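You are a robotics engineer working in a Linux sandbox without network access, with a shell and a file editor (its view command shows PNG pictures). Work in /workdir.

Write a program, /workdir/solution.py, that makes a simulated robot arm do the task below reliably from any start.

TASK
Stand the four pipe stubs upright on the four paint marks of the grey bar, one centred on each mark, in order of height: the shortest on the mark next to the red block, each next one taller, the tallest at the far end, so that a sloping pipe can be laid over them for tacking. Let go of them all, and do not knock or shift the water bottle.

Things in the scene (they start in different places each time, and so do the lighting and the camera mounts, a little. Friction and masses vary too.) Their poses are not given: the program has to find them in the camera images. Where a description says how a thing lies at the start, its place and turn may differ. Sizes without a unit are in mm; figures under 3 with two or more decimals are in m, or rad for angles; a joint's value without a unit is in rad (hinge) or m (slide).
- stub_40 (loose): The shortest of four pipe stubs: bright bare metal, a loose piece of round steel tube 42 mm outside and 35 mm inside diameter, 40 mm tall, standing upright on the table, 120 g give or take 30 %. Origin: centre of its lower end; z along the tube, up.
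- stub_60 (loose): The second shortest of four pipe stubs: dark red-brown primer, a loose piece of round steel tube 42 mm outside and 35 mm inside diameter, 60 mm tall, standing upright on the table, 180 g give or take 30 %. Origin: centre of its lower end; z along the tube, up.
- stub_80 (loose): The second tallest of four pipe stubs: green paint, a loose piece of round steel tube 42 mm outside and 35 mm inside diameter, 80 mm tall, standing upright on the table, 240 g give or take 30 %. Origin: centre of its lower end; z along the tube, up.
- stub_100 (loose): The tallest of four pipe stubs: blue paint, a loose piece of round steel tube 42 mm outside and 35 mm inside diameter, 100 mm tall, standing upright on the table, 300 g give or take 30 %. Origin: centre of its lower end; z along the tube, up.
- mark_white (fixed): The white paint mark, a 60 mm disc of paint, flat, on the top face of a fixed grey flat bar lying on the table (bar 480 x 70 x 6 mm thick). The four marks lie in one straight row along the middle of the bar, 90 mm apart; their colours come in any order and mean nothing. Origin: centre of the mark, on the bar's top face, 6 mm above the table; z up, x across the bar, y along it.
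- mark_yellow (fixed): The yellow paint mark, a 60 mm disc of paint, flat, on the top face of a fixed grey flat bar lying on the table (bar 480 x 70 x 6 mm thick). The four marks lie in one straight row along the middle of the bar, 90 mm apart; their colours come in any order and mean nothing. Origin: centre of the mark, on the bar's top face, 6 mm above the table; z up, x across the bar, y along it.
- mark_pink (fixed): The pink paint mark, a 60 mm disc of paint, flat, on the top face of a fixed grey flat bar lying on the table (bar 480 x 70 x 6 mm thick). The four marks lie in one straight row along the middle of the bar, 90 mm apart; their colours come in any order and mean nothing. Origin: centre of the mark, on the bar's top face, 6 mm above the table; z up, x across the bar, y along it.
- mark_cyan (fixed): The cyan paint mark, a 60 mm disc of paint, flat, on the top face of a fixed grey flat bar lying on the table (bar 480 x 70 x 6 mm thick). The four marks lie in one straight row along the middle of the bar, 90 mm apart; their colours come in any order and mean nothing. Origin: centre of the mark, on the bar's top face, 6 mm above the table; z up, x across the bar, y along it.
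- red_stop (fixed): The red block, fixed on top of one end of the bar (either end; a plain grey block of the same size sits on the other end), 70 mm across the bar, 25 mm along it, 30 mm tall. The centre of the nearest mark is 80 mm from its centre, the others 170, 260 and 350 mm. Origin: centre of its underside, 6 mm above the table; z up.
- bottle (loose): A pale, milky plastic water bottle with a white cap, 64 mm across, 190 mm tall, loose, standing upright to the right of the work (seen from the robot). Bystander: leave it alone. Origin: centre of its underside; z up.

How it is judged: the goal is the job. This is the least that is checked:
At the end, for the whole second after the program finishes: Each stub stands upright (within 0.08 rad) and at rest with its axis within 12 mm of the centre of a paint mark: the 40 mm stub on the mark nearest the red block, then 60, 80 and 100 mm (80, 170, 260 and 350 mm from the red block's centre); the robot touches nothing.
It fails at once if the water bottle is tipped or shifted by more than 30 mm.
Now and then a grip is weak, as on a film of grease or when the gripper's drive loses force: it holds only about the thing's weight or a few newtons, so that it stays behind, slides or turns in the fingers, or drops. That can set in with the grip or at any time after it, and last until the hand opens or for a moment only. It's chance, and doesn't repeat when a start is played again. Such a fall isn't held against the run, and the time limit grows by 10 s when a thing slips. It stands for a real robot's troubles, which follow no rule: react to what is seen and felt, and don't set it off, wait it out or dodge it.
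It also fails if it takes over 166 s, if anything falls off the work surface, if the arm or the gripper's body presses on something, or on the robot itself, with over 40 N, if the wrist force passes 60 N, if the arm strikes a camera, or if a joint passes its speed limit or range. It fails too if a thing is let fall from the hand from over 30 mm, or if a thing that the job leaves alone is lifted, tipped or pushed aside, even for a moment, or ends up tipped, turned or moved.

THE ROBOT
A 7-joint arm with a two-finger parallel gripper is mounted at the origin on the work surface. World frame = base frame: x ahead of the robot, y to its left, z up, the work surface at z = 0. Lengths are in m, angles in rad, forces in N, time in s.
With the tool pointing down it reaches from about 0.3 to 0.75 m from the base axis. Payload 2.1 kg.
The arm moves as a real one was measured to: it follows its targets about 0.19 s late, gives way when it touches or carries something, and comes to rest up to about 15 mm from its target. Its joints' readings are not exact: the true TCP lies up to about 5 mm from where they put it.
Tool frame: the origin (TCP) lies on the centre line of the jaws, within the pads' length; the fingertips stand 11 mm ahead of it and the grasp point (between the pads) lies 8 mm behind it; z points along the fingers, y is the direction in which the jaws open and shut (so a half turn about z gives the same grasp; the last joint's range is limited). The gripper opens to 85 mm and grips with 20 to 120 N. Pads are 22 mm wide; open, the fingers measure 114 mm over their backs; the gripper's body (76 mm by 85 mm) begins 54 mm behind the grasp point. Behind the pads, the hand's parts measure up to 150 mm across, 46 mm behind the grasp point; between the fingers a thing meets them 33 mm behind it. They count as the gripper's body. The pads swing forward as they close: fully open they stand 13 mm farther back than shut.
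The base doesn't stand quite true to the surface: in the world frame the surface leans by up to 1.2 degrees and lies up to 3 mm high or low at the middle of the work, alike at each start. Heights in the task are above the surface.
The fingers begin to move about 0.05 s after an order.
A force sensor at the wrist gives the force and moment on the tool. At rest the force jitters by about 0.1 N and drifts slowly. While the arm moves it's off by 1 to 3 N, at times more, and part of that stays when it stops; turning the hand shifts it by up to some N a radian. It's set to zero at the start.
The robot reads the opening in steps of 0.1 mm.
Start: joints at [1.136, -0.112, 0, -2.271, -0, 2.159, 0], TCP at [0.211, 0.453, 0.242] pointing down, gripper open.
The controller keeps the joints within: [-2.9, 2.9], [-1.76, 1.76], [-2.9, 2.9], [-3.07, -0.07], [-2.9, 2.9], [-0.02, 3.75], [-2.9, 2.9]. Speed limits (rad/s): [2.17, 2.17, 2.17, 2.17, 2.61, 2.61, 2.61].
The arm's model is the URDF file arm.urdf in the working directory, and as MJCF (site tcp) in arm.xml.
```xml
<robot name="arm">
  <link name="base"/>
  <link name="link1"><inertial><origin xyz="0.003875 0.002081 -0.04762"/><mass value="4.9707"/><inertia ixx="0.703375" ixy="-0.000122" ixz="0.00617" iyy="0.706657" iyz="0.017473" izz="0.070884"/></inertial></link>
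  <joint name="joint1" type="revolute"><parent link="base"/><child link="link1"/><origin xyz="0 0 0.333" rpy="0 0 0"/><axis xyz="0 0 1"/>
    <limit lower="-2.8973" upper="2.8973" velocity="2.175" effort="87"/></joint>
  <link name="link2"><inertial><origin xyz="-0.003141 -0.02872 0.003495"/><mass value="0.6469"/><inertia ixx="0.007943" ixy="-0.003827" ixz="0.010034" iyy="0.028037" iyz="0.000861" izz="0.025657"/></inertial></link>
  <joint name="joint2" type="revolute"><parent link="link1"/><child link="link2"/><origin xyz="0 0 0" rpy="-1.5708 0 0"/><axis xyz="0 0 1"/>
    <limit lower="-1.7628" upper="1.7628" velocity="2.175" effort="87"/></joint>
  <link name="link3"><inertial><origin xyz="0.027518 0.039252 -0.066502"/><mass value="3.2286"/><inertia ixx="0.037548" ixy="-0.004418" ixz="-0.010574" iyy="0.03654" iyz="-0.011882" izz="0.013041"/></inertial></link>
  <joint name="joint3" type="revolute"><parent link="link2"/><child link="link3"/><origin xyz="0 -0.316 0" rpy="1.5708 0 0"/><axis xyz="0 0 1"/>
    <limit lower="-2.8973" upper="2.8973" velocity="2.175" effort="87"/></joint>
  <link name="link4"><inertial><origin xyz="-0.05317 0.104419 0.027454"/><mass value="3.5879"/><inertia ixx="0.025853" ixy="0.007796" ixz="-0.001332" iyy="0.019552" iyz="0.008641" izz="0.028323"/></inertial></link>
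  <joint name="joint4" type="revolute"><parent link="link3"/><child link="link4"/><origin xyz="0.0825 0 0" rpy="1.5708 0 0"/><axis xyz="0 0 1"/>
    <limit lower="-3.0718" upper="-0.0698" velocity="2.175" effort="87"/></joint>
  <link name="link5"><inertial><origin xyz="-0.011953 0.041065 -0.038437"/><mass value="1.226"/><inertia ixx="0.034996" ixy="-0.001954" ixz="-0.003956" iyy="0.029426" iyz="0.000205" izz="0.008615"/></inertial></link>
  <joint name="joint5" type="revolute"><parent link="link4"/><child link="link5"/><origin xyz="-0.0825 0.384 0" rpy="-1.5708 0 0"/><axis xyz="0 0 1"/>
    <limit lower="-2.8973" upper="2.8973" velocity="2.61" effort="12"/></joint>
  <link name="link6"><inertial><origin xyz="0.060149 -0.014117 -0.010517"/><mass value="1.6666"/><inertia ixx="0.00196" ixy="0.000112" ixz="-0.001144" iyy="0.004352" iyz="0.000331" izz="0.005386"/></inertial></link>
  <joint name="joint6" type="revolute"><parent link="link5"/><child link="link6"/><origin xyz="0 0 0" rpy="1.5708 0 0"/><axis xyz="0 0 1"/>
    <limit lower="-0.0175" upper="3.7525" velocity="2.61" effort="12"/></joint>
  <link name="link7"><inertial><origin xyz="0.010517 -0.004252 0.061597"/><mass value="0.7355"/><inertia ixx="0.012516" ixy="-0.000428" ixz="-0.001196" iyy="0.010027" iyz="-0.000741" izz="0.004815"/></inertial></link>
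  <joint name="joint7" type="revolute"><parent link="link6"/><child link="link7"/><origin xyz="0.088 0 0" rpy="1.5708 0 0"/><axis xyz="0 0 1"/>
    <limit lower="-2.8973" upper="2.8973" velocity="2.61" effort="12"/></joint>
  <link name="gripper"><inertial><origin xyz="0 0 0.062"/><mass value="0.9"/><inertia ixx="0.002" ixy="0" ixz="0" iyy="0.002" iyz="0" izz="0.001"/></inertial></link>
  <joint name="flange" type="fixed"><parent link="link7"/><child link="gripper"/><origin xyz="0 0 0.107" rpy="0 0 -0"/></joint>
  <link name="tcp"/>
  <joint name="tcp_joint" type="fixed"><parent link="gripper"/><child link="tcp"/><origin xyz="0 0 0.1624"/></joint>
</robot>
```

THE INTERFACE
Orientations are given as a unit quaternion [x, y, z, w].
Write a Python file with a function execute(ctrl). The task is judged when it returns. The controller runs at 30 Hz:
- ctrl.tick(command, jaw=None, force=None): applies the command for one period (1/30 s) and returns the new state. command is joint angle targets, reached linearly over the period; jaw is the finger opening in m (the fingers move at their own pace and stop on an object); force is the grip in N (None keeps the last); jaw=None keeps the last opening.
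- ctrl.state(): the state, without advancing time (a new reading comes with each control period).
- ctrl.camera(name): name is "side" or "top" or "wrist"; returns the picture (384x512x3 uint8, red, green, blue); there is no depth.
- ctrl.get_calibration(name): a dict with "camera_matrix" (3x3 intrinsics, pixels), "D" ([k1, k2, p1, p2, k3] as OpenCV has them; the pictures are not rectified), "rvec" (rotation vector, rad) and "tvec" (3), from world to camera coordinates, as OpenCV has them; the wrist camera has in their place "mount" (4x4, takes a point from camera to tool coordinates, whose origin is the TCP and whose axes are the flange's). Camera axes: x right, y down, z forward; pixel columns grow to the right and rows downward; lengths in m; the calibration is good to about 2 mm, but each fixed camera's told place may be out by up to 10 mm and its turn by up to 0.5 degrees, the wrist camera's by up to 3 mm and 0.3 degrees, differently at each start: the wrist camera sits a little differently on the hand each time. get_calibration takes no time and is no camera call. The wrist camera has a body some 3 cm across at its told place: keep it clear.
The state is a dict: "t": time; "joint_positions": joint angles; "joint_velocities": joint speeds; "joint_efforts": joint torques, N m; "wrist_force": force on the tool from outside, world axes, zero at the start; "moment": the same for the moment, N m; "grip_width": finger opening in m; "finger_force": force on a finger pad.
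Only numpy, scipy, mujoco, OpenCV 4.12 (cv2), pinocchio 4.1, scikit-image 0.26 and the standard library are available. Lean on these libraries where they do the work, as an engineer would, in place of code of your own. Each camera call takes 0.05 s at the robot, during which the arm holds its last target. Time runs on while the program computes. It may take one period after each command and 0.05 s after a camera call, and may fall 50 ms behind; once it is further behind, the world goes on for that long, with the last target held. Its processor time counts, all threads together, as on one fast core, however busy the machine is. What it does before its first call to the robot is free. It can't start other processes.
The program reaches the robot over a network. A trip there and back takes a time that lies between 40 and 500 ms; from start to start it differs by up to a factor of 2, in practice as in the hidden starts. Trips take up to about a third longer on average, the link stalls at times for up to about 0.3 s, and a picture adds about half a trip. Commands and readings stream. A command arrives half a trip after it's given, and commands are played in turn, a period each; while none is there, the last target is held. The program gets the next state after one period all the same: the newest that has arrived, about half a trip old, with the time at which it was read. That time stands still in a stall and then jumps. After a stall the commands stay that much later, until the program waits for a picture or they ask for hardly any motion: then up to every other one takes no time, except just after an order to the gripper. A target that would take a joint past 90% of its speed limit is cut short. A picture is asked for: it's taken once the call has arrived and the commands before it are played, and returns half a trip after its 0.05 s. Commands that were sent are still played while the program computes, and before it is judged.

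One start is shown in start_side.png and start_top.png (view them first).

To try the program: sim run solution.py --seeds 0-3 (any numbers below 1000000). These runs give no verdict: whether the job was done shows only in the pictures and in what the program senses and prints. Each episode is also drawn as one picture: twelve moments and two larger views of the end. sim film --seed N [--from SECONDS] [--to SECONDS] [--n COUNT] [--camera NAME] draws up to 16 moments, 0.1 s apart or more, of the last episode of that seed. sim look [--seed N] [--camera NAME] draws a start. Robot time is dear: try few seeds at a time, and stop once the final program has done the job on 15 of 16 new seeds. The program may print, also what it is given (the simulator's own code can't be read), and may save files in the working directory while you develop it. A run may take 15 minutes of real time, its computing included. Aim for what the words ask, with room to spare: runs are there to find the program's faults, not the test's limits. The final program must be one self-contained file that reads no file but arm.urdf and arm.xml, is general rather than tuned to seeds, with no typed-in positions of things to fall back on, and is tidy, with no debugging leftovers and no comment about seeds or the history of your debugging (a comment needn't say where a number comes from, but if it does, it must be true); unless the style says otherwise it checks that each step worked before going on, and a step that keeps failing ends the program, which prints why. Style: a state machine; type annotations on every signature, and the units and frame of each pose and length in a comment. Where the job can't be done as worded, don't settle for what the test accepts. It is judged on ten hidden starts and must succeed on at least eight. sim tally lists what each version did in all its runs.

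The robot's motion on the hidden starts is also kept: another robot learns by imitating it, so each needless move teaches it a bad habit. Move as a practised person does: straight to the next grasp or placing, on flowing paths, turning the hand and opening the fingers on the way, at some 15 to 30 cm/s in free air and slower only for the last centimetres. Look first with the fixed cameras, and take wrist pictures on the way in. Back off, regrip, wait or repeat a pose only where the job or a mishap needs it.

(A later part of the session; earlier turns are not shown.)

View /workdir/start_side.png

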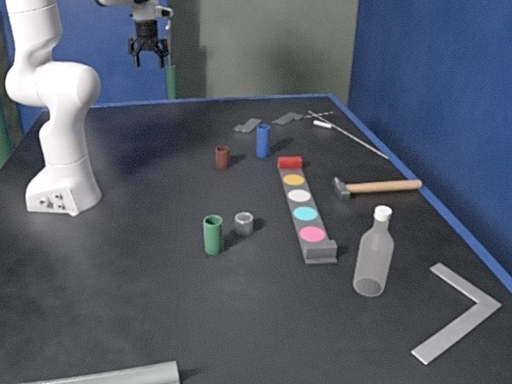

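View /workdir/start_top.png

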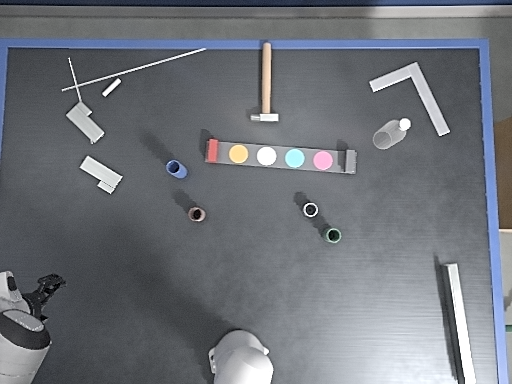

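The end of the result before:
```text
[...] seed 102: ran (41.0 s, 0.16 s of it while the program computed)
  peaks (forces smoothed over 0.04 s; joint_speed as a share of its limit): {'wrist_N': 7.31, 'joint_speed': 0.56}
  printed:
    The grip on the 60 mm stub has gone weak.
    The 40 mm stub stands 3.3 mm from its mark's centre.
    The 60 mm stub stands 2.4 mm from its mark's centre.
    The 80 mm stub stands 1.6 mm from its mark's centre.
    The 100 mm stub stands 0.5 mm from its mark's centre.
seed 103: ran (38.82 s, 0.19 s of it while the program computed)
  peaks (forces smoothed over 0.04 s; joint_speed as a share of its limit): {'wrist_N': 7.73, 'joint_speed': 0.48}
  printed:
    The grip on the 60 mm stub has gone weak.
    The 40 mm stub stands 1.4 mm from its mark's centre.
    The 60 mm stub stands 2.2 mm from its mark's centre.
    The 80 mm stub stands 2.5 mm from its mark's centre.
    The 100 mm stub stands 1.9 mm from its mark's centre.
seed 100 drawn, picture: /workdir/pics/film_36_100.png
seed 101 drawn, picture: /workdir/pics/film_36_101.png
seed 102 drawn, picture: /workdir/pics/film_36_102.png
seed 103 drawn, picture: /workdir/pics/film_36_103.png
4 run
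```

```bash
cd /workdir; cat > ends.py <<'E'
import sys,cv2,numpy as np,glob
ims=[cv2.resize(cv2.imread(sorted(glob.glob(f'pics/film_*_{s}.png'))[-1])[675:],None,fx=.8,fy=.8,interpolation=cv2.INTER_AREA) for s in sys.argv[1:]]
cv2.imwrite('z.png',np.vstack([np.hstack(ims[i:i+2]) for i in range(0,len(ims),2)]))
E
sim run solution.py --seeds 104-107; python3 ends.py 100 101 102 103 104 105 106 107
```

View /workdir/z.png

```text
seed 104: ran (34.0 s, 0.2 s of it while the program computed)
  peaks (forces smoothed over 0.04 s; joint_speed as a share of its limit): {'wrist_N': 8.02, 'joint_speed': 0.49}
  printed:
    The 40 mm stub stands 1.0 mm from its mark's centre.
    The 60 mm stub stands 1.7 mm from its mark's centre.
    The 80 mm stub stands 2.7 mm from its mark's centre.
    The 100 mm stub stands 1.6 mm from its mark's centre.
seed 105: ran (36.23 s, 0.22 s of it while the program computed)
  peaks (forces smoothed over 0.04 s; joint_speed as a share of its limit): {'wrist_N': 7.01, 'joint_speed': 0.49}
  printed:
    The 40 mm stub stands 1.3 mm from its mark's centre.
    The 60 mm stub stands 1.5 mm from its mark's centre.
    The 80 mm stub stands 0.8 mm from its mark's centre.
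    The 100 mm stub stands 3.6 mm from its mark's centre.
seed 106: ran (34.7 s, 0.13 s of it while the program computed)
  peaks (forces smoothed over 0.04 s; joint_speed as a share of its limit): {'wrist_N': 7.33, 'joint_speed': 0.48}
  printed:
    The 40 mm stub stands 0.4 mm from its mark's centre.
    The 60 mm stub stands 2.6 mm from its mark's centre.
    The 80 mm stub stands 0.9 mm from its mark's centre.
    The 100 mm stub stands 2.3 mm from its mark's centre.
seed 107: ran (36.01 s, 0.2 s of it while the program computed)
  peaks (forces smoothed over 0.04 s; joint_speed as a share of its limit): {'wrist_N': 15.87, 'joint_speed': 0.49}
  printed:
    The grip on the 40 mm stub has gone weak.
    The 40 mm stub stands 2.9 mm from its mark's centre.
    The 60 mm stub stands 1.5 mm from its mark's centre.
    The 80 mm stub stands 1.0 mm from its mark's centre.
    The 100 mm stub stands 0.8 mm from its mark's centre.
seed 104 drawn, picture: /workdir/pics/film_40_104.png
seed 105 drawn, picture: /workdir/pics/film_40_105.png
seed 106 drawn, picture: /workdir/pics/film_40_106.png
seed 107 drawn, picture: /workdir/pics/film_40_107.png
4 run
```

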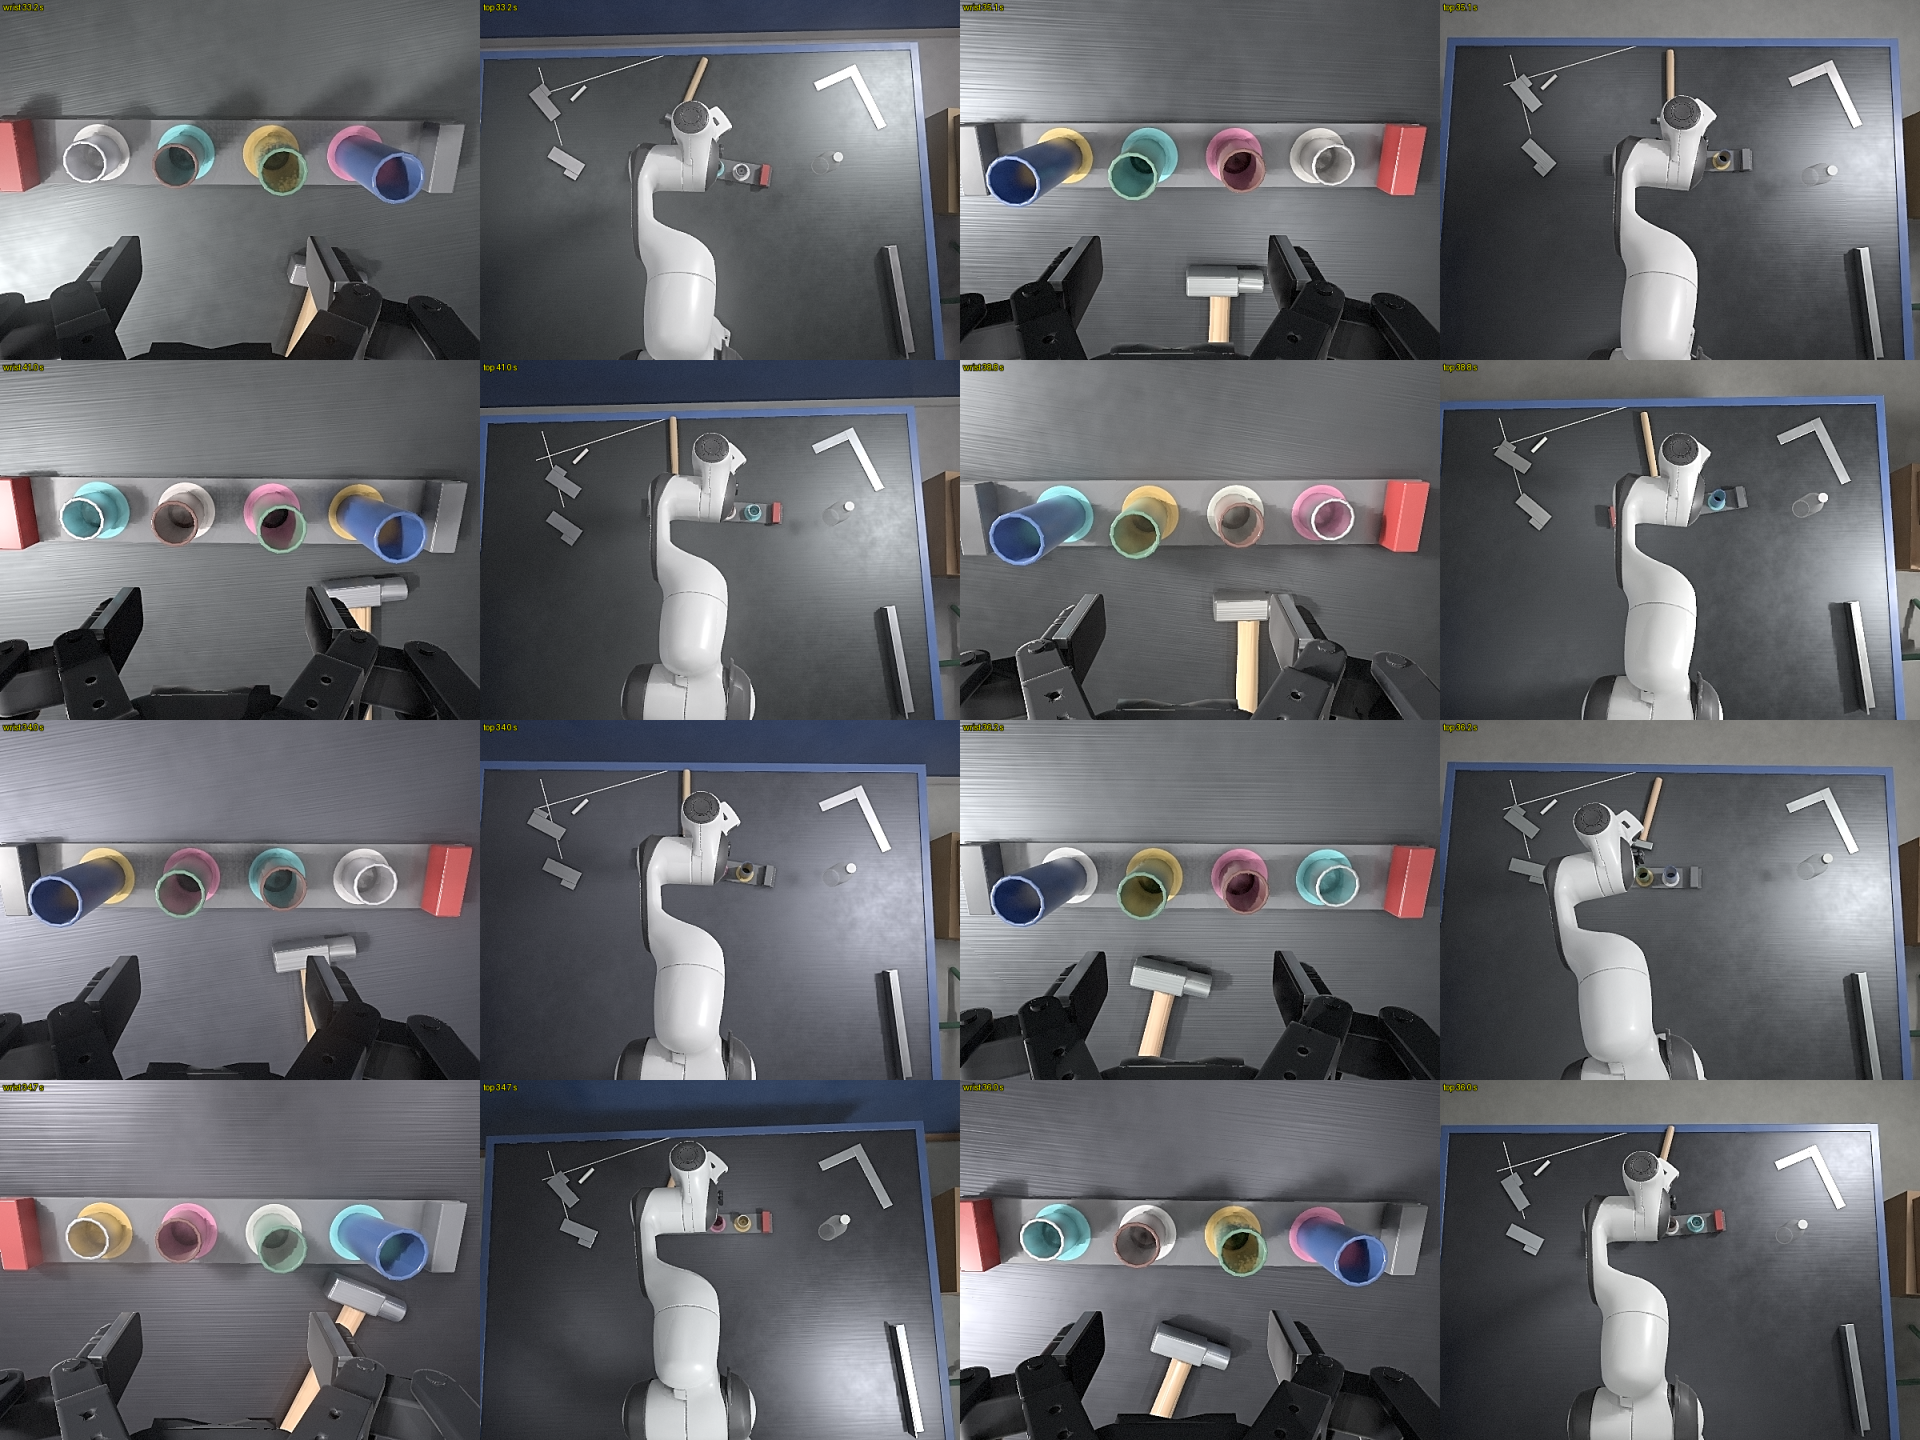

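```bash
cd /workdir; sim run solution.py --seeds 108-111 | grep -v drawn; sim run solution.py --seeds 112-115 | grep -v drawn; python3 ends.py 108 109 110 111 112 113 114 115
```

View /workdir/z.png

```text
seed 108: ran (34.31 s, 0.19 s of it while the program computed)
  peaks (forces smoothed over 0.04 s; joint_speed as a share of its limit): {'wrist_N': 6.49, 'joint_speed': 0.44}
  printed:
    The 40 mm stub stands 2.9 mm from its mark's centre.
    The 60 mm stub stands 0.6 mm from its mark's centre.
    The 80 mm stub stands 1.6 mm from its mark's centre.
    The 100 mm stub stands 3.2 mm from its mark's centre.
seed 109: ran (34.28 s, 0.17 s of it while the program computed)
  peaks (forces smoothed over 0.04 s; joint_speed as a share of its limit): {'wrist_N': 8.11, 'joint_speed': 0.44}
  printed:
    The 40 mm stub stands 1.9 mm from its mark's centre.
    The 60 mm stub stands 1.0 mm from its mark's centre.
    The 80 mm stub stands 1.6 mm from its mark's centre.
    The 100 mm stub stands 2.5 mm from its mark's centre.
seed 110: ran (42.63 s, 0.14 s of it while the program computed)
  peaks (forces smoothed over 0.04 s; joint_speed as a share of its limit): {'wrist_N': 16.46, 'joint_speed': 0.52}
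  printed:
    The grip on the 40 mm stub has gone weak.
    The 40 mm stub stands 3.1 mm from its mark's centre.
    The 60 mm stub stands 2.1 mm from its mark's centre.
    The 80 mm stub stands 3.4 mm from its mark's centre.
    The 100 mm stub stands 2.2 mm from its mark's centre.
seed 111: ran (35.29 s, 0.16 s of it while the program computed)
  peaks (forces smoothed over 0.04 s; joint_speed as a share of its limit): {'wrist_N': 8.45, 'joint_speed': 0.36}
  printed:
    The 40 mm stub stands 3.5 mm from its mark's centre.
    The 60 mm stub stands 1.6 mm from its mark's centre.
    The 80 mm stub stands 0.3 mm from its mark's centre.
    The 100 mm stub stands 1.7 mm from its mark's centre.
4 run
seed 112: ran (32.27 s, 0.18 s of it while the program computed)
  peaks (forces smoothed over 0.04 s; joint_speed as a share of its limit): {'wrist_N': 7.57, 'joint_speed': 0.54}
  printed:
    The 40 mm stub stands 1.2 mm from its mark's centre.
    The 60 mm stub stands 1.1 mm from its mark's centre.
    The 80 mm stub stands 0.4 mm from its mark's centre.
    The 100 mm stub stands 2.3 mm from its mark's centre.
seed 113: ran (30.53 s, 0.15 s of it while the program computed)
  peaks (forces smoothed over 0.04 s; joint_speed as a share of its limit): {'wrist_N': 6.89, 'joint_speed': 0.52}
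  printed:
    The 40 mm stub stands 2.3 mm from its mark's centre.
    The 60 mm stub stands 0.5 mm from its mark's centre.
    The 80 mm stub stands 1.4 mm from its mark's centre.
    The 100 mm stub stands 1.7 mm from its mark's centre.
seed 114: ran (37.91 s, 0.16 s of it while the program computed)
  peaks (forces smoothed over 0.04 s; joint_speed as a share of its limit): {'wrist_N': 7.67, 'joint_speed': 0.47}
  printed:
    The grip on the 60 mm stub has gone weak.
    The 40 mm stub stands 1.7 mm from its mark's centre.
    The 60 mm stub stands 0.8 mm from its mark's centre.
    The 80 mm stub stands 0.9 mm from its mark's centre.
    The 100 mm stub stands 1.4 mm from its mark's centre.
seed 115: ran (32.46 s, 0.26 s of it while the program computed)
  peaks (forces smoothed over 0.04 s; joint_speed as a share of its limit): {'wrist_N': 7.12, 'joint_speed': 0.48}
  printed:
    The 40 mm stub stands 1.4 mm from its mark's centre.
    The 60 mm stub stands 1.3 mm from its mark's centre.
    The 80 mm stub stands 1.7 mm from its mark's centre.
    The 100 mm stub stands 2.3 mm from its mark's centre.
4 run
```

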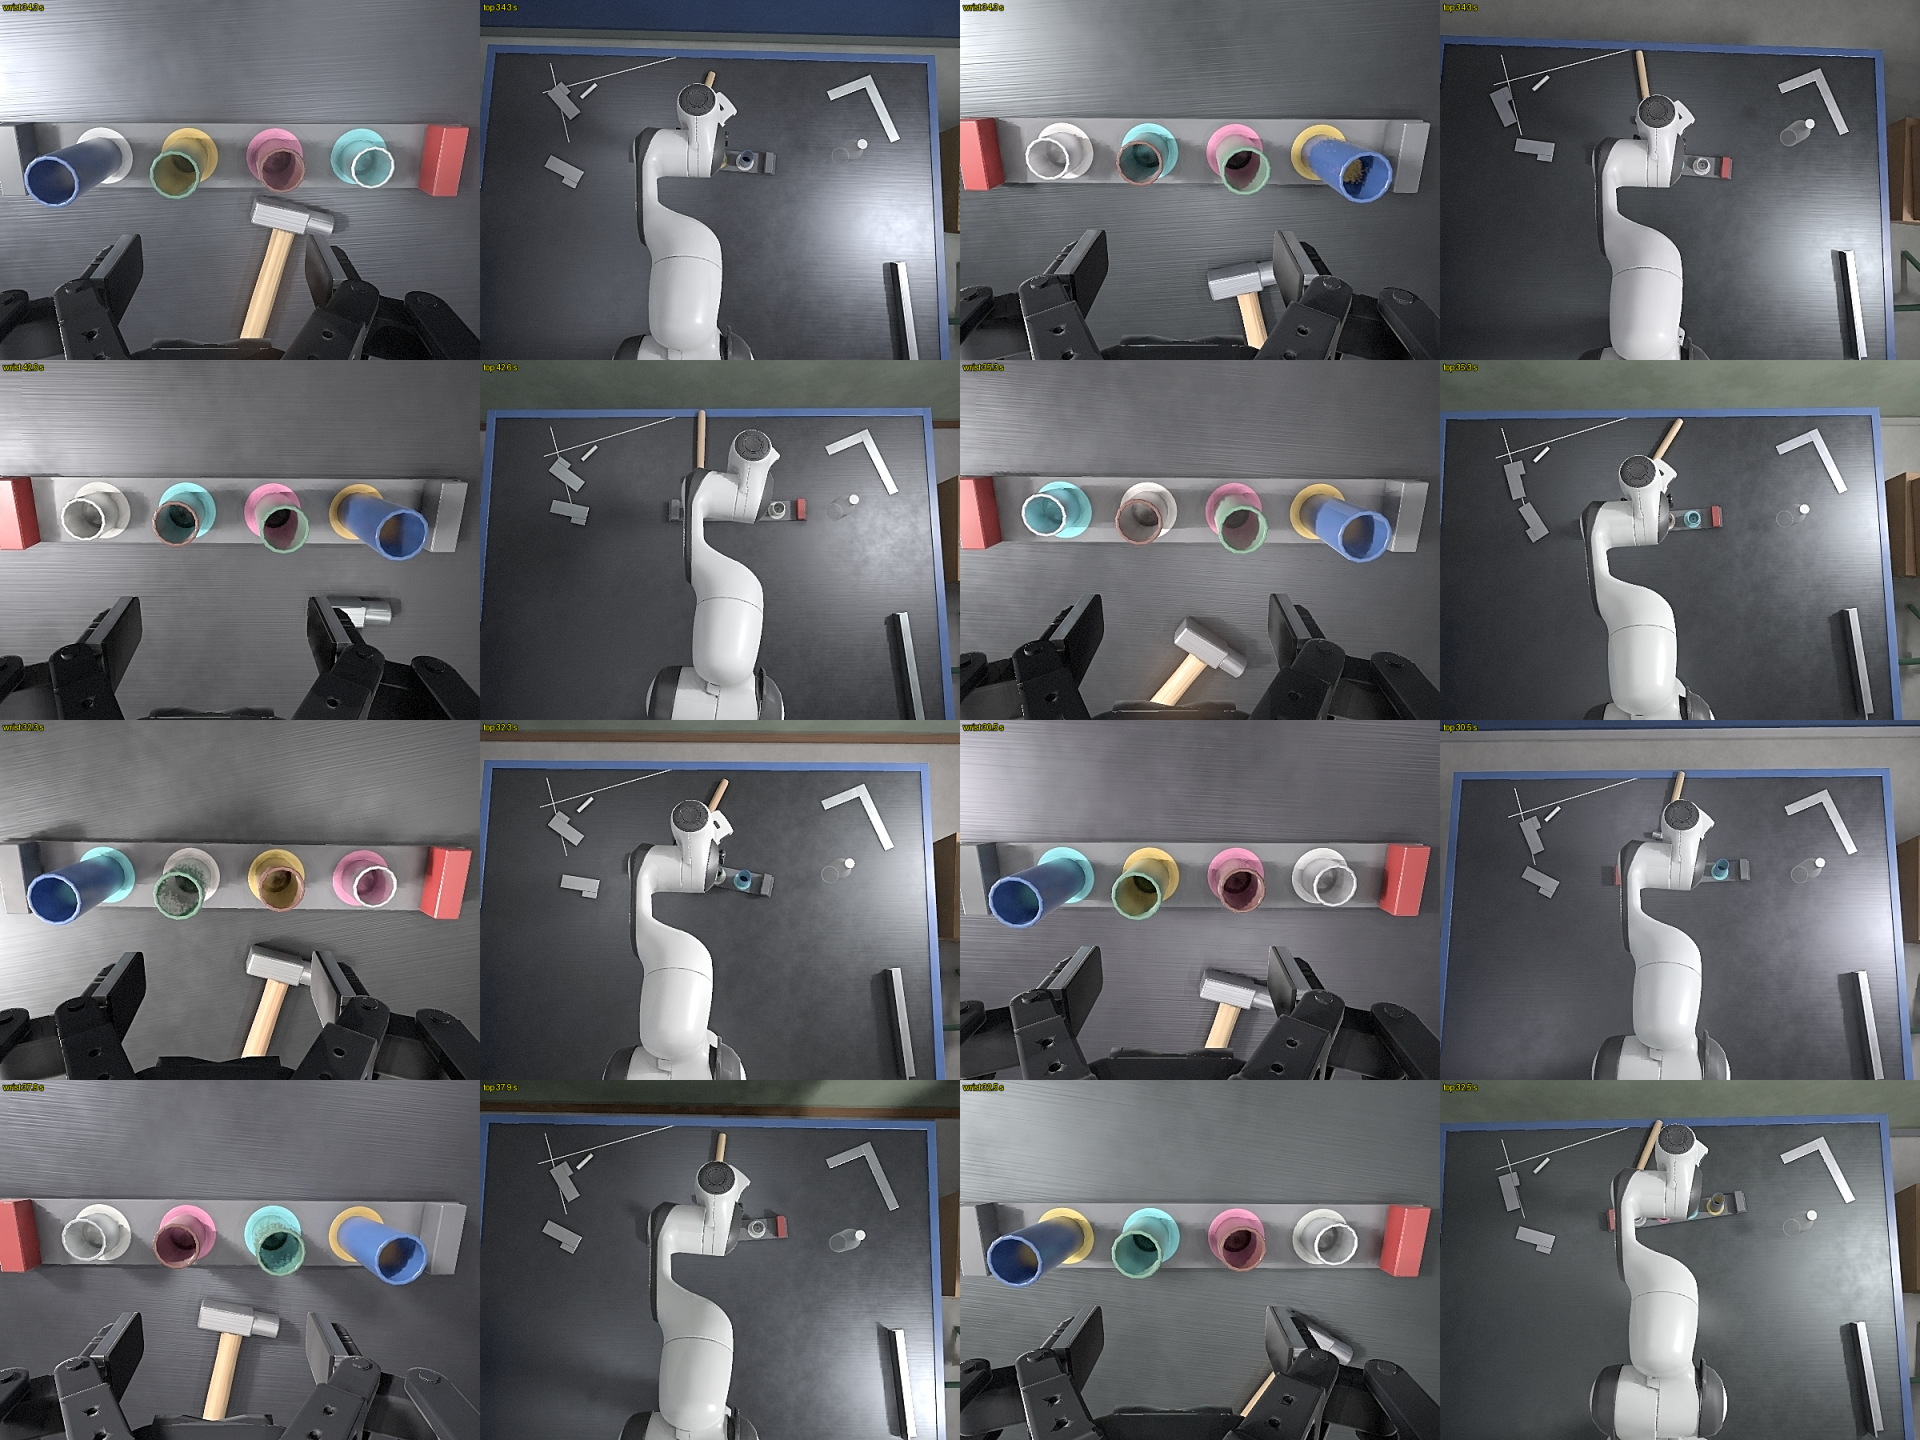

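```bash
cd /workdir; sim tally | tail -20; cp pics/film_*_107.png a.png; sim film --seed 107 --from 3 --to 9 --n 16 --camera wrist; sim film --seed 110 --from 2 --to 32 --n 16 --camera wrist
```

```text
version 1, cap.py: 2 runs, on seeds 0-1; peak wrist force 0 N, highest fall 0 mm, largest shift of a thing to be left alone 0 mm
version 2, cap.py: 16 runs, on seeds 2-17; peak wrist force 0 N, highest fall 0 mm, largest shift of a thing to be left alone 0 mm
version 3, exp1.py: 1 runs, on seeds 0; peak wrist force 1 N, highest fall 0 mm, largest shift of a thing to be left alone 0 mm
version 4, dev.py: 2 runs, on seeds 0-1; peak wrist force 8 N, highest fall 0 mm, largest shift of a thing to be left alone 0 mm
version 5, dev.py: 4 runs, on seeds 2-5; peak wrist force 9 N, highest fall 0 mm, largest shift of a thing to be left alone 0 mm
version 6, dev.py: 2 runs, on seeds 3-4; peak wrist force 18 N, highest fall 41 mm, largest shift of a thing to be left alone 0 mm
version 7, dev.py: 1 runs, on seeds 3; peak wrist force 8 N, highest fall 30 mm, largest shift of a thing to be left alone 0 mm
version 8, dev.py: 1 runs, on seeds 6; peak wrist force 13 N, highest fall 64 mm, largest shift of a thing to be left alone 0 mm
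version 9, dev.py: 3 runs, on seeds 6-7,10; peak wrist force 7 N, highest fall 40 mm, largest shift of a thing to be left alone 0 mm
version 10, solution.py as it stands: 16 runs, on seeds 100-115; peak wrist force 16 N, highest fall 0 mm, largest shift of a thing to be left alone 0 mm
picture: /workdir/pics/part_2_107.png
picture: /workdir/pics/part_3_110.png
```

View /workdir/pics/part_2_107.png

View /workdir/pics/part_3_110.png

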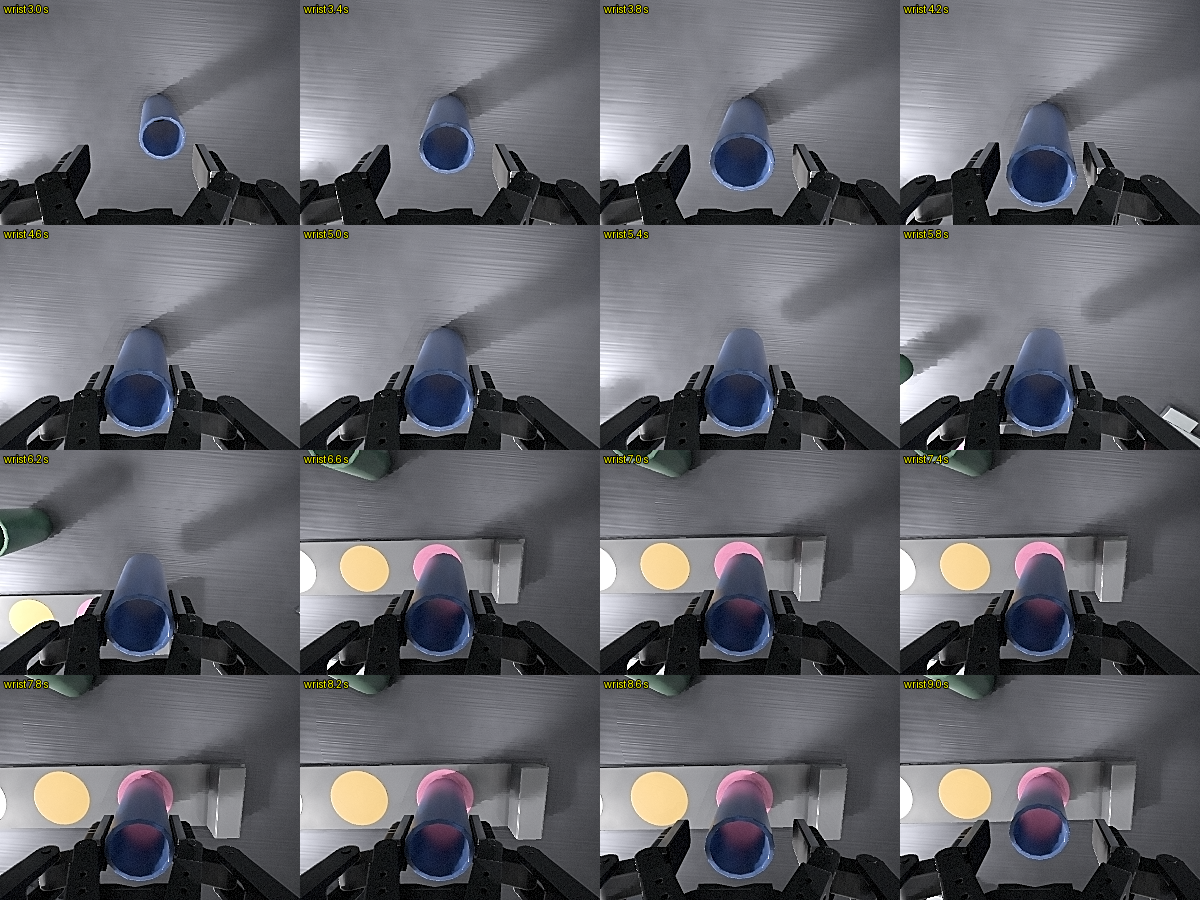

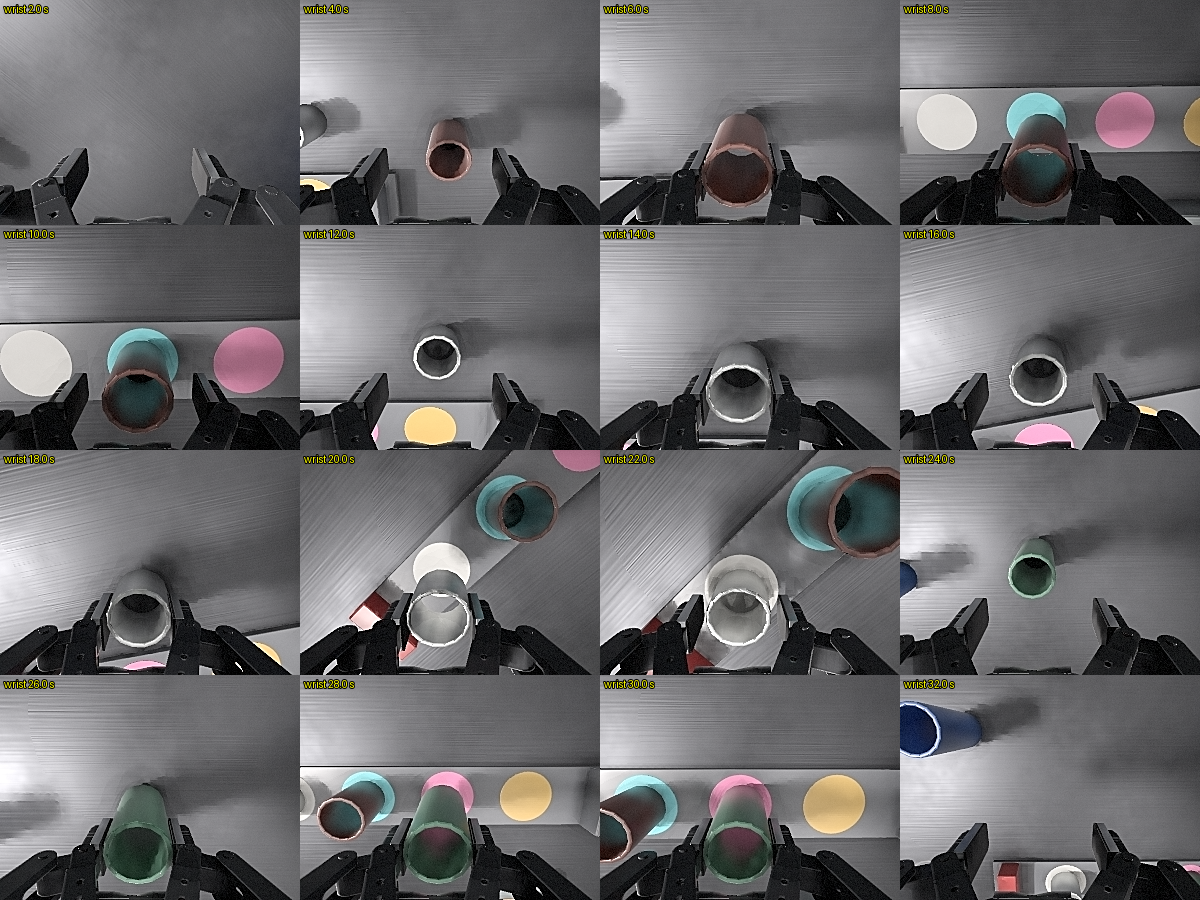

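```bash
cd /workdir; rm -rf ed*.py job.txt drop.txt wrap.txt dev.py solution_dbg.txt cap.py exp1.py fit*.py per.py off.py ov.py show.py trace.py syn.py ends.py mont.py z.py z.png a.png m_*.png o.txt __pycache__ data; ls; sim tally | tail -1
```

```text
arm.urdf
arm.xml
pics
solution.py
start_side.png
start_top.png
version 10, solution.py as it stands: 16 runs, on seeds 100-115; peak wrist force 16 N, highest fall 0 mm, largest shift of a thing to be left alone 0 mm
```

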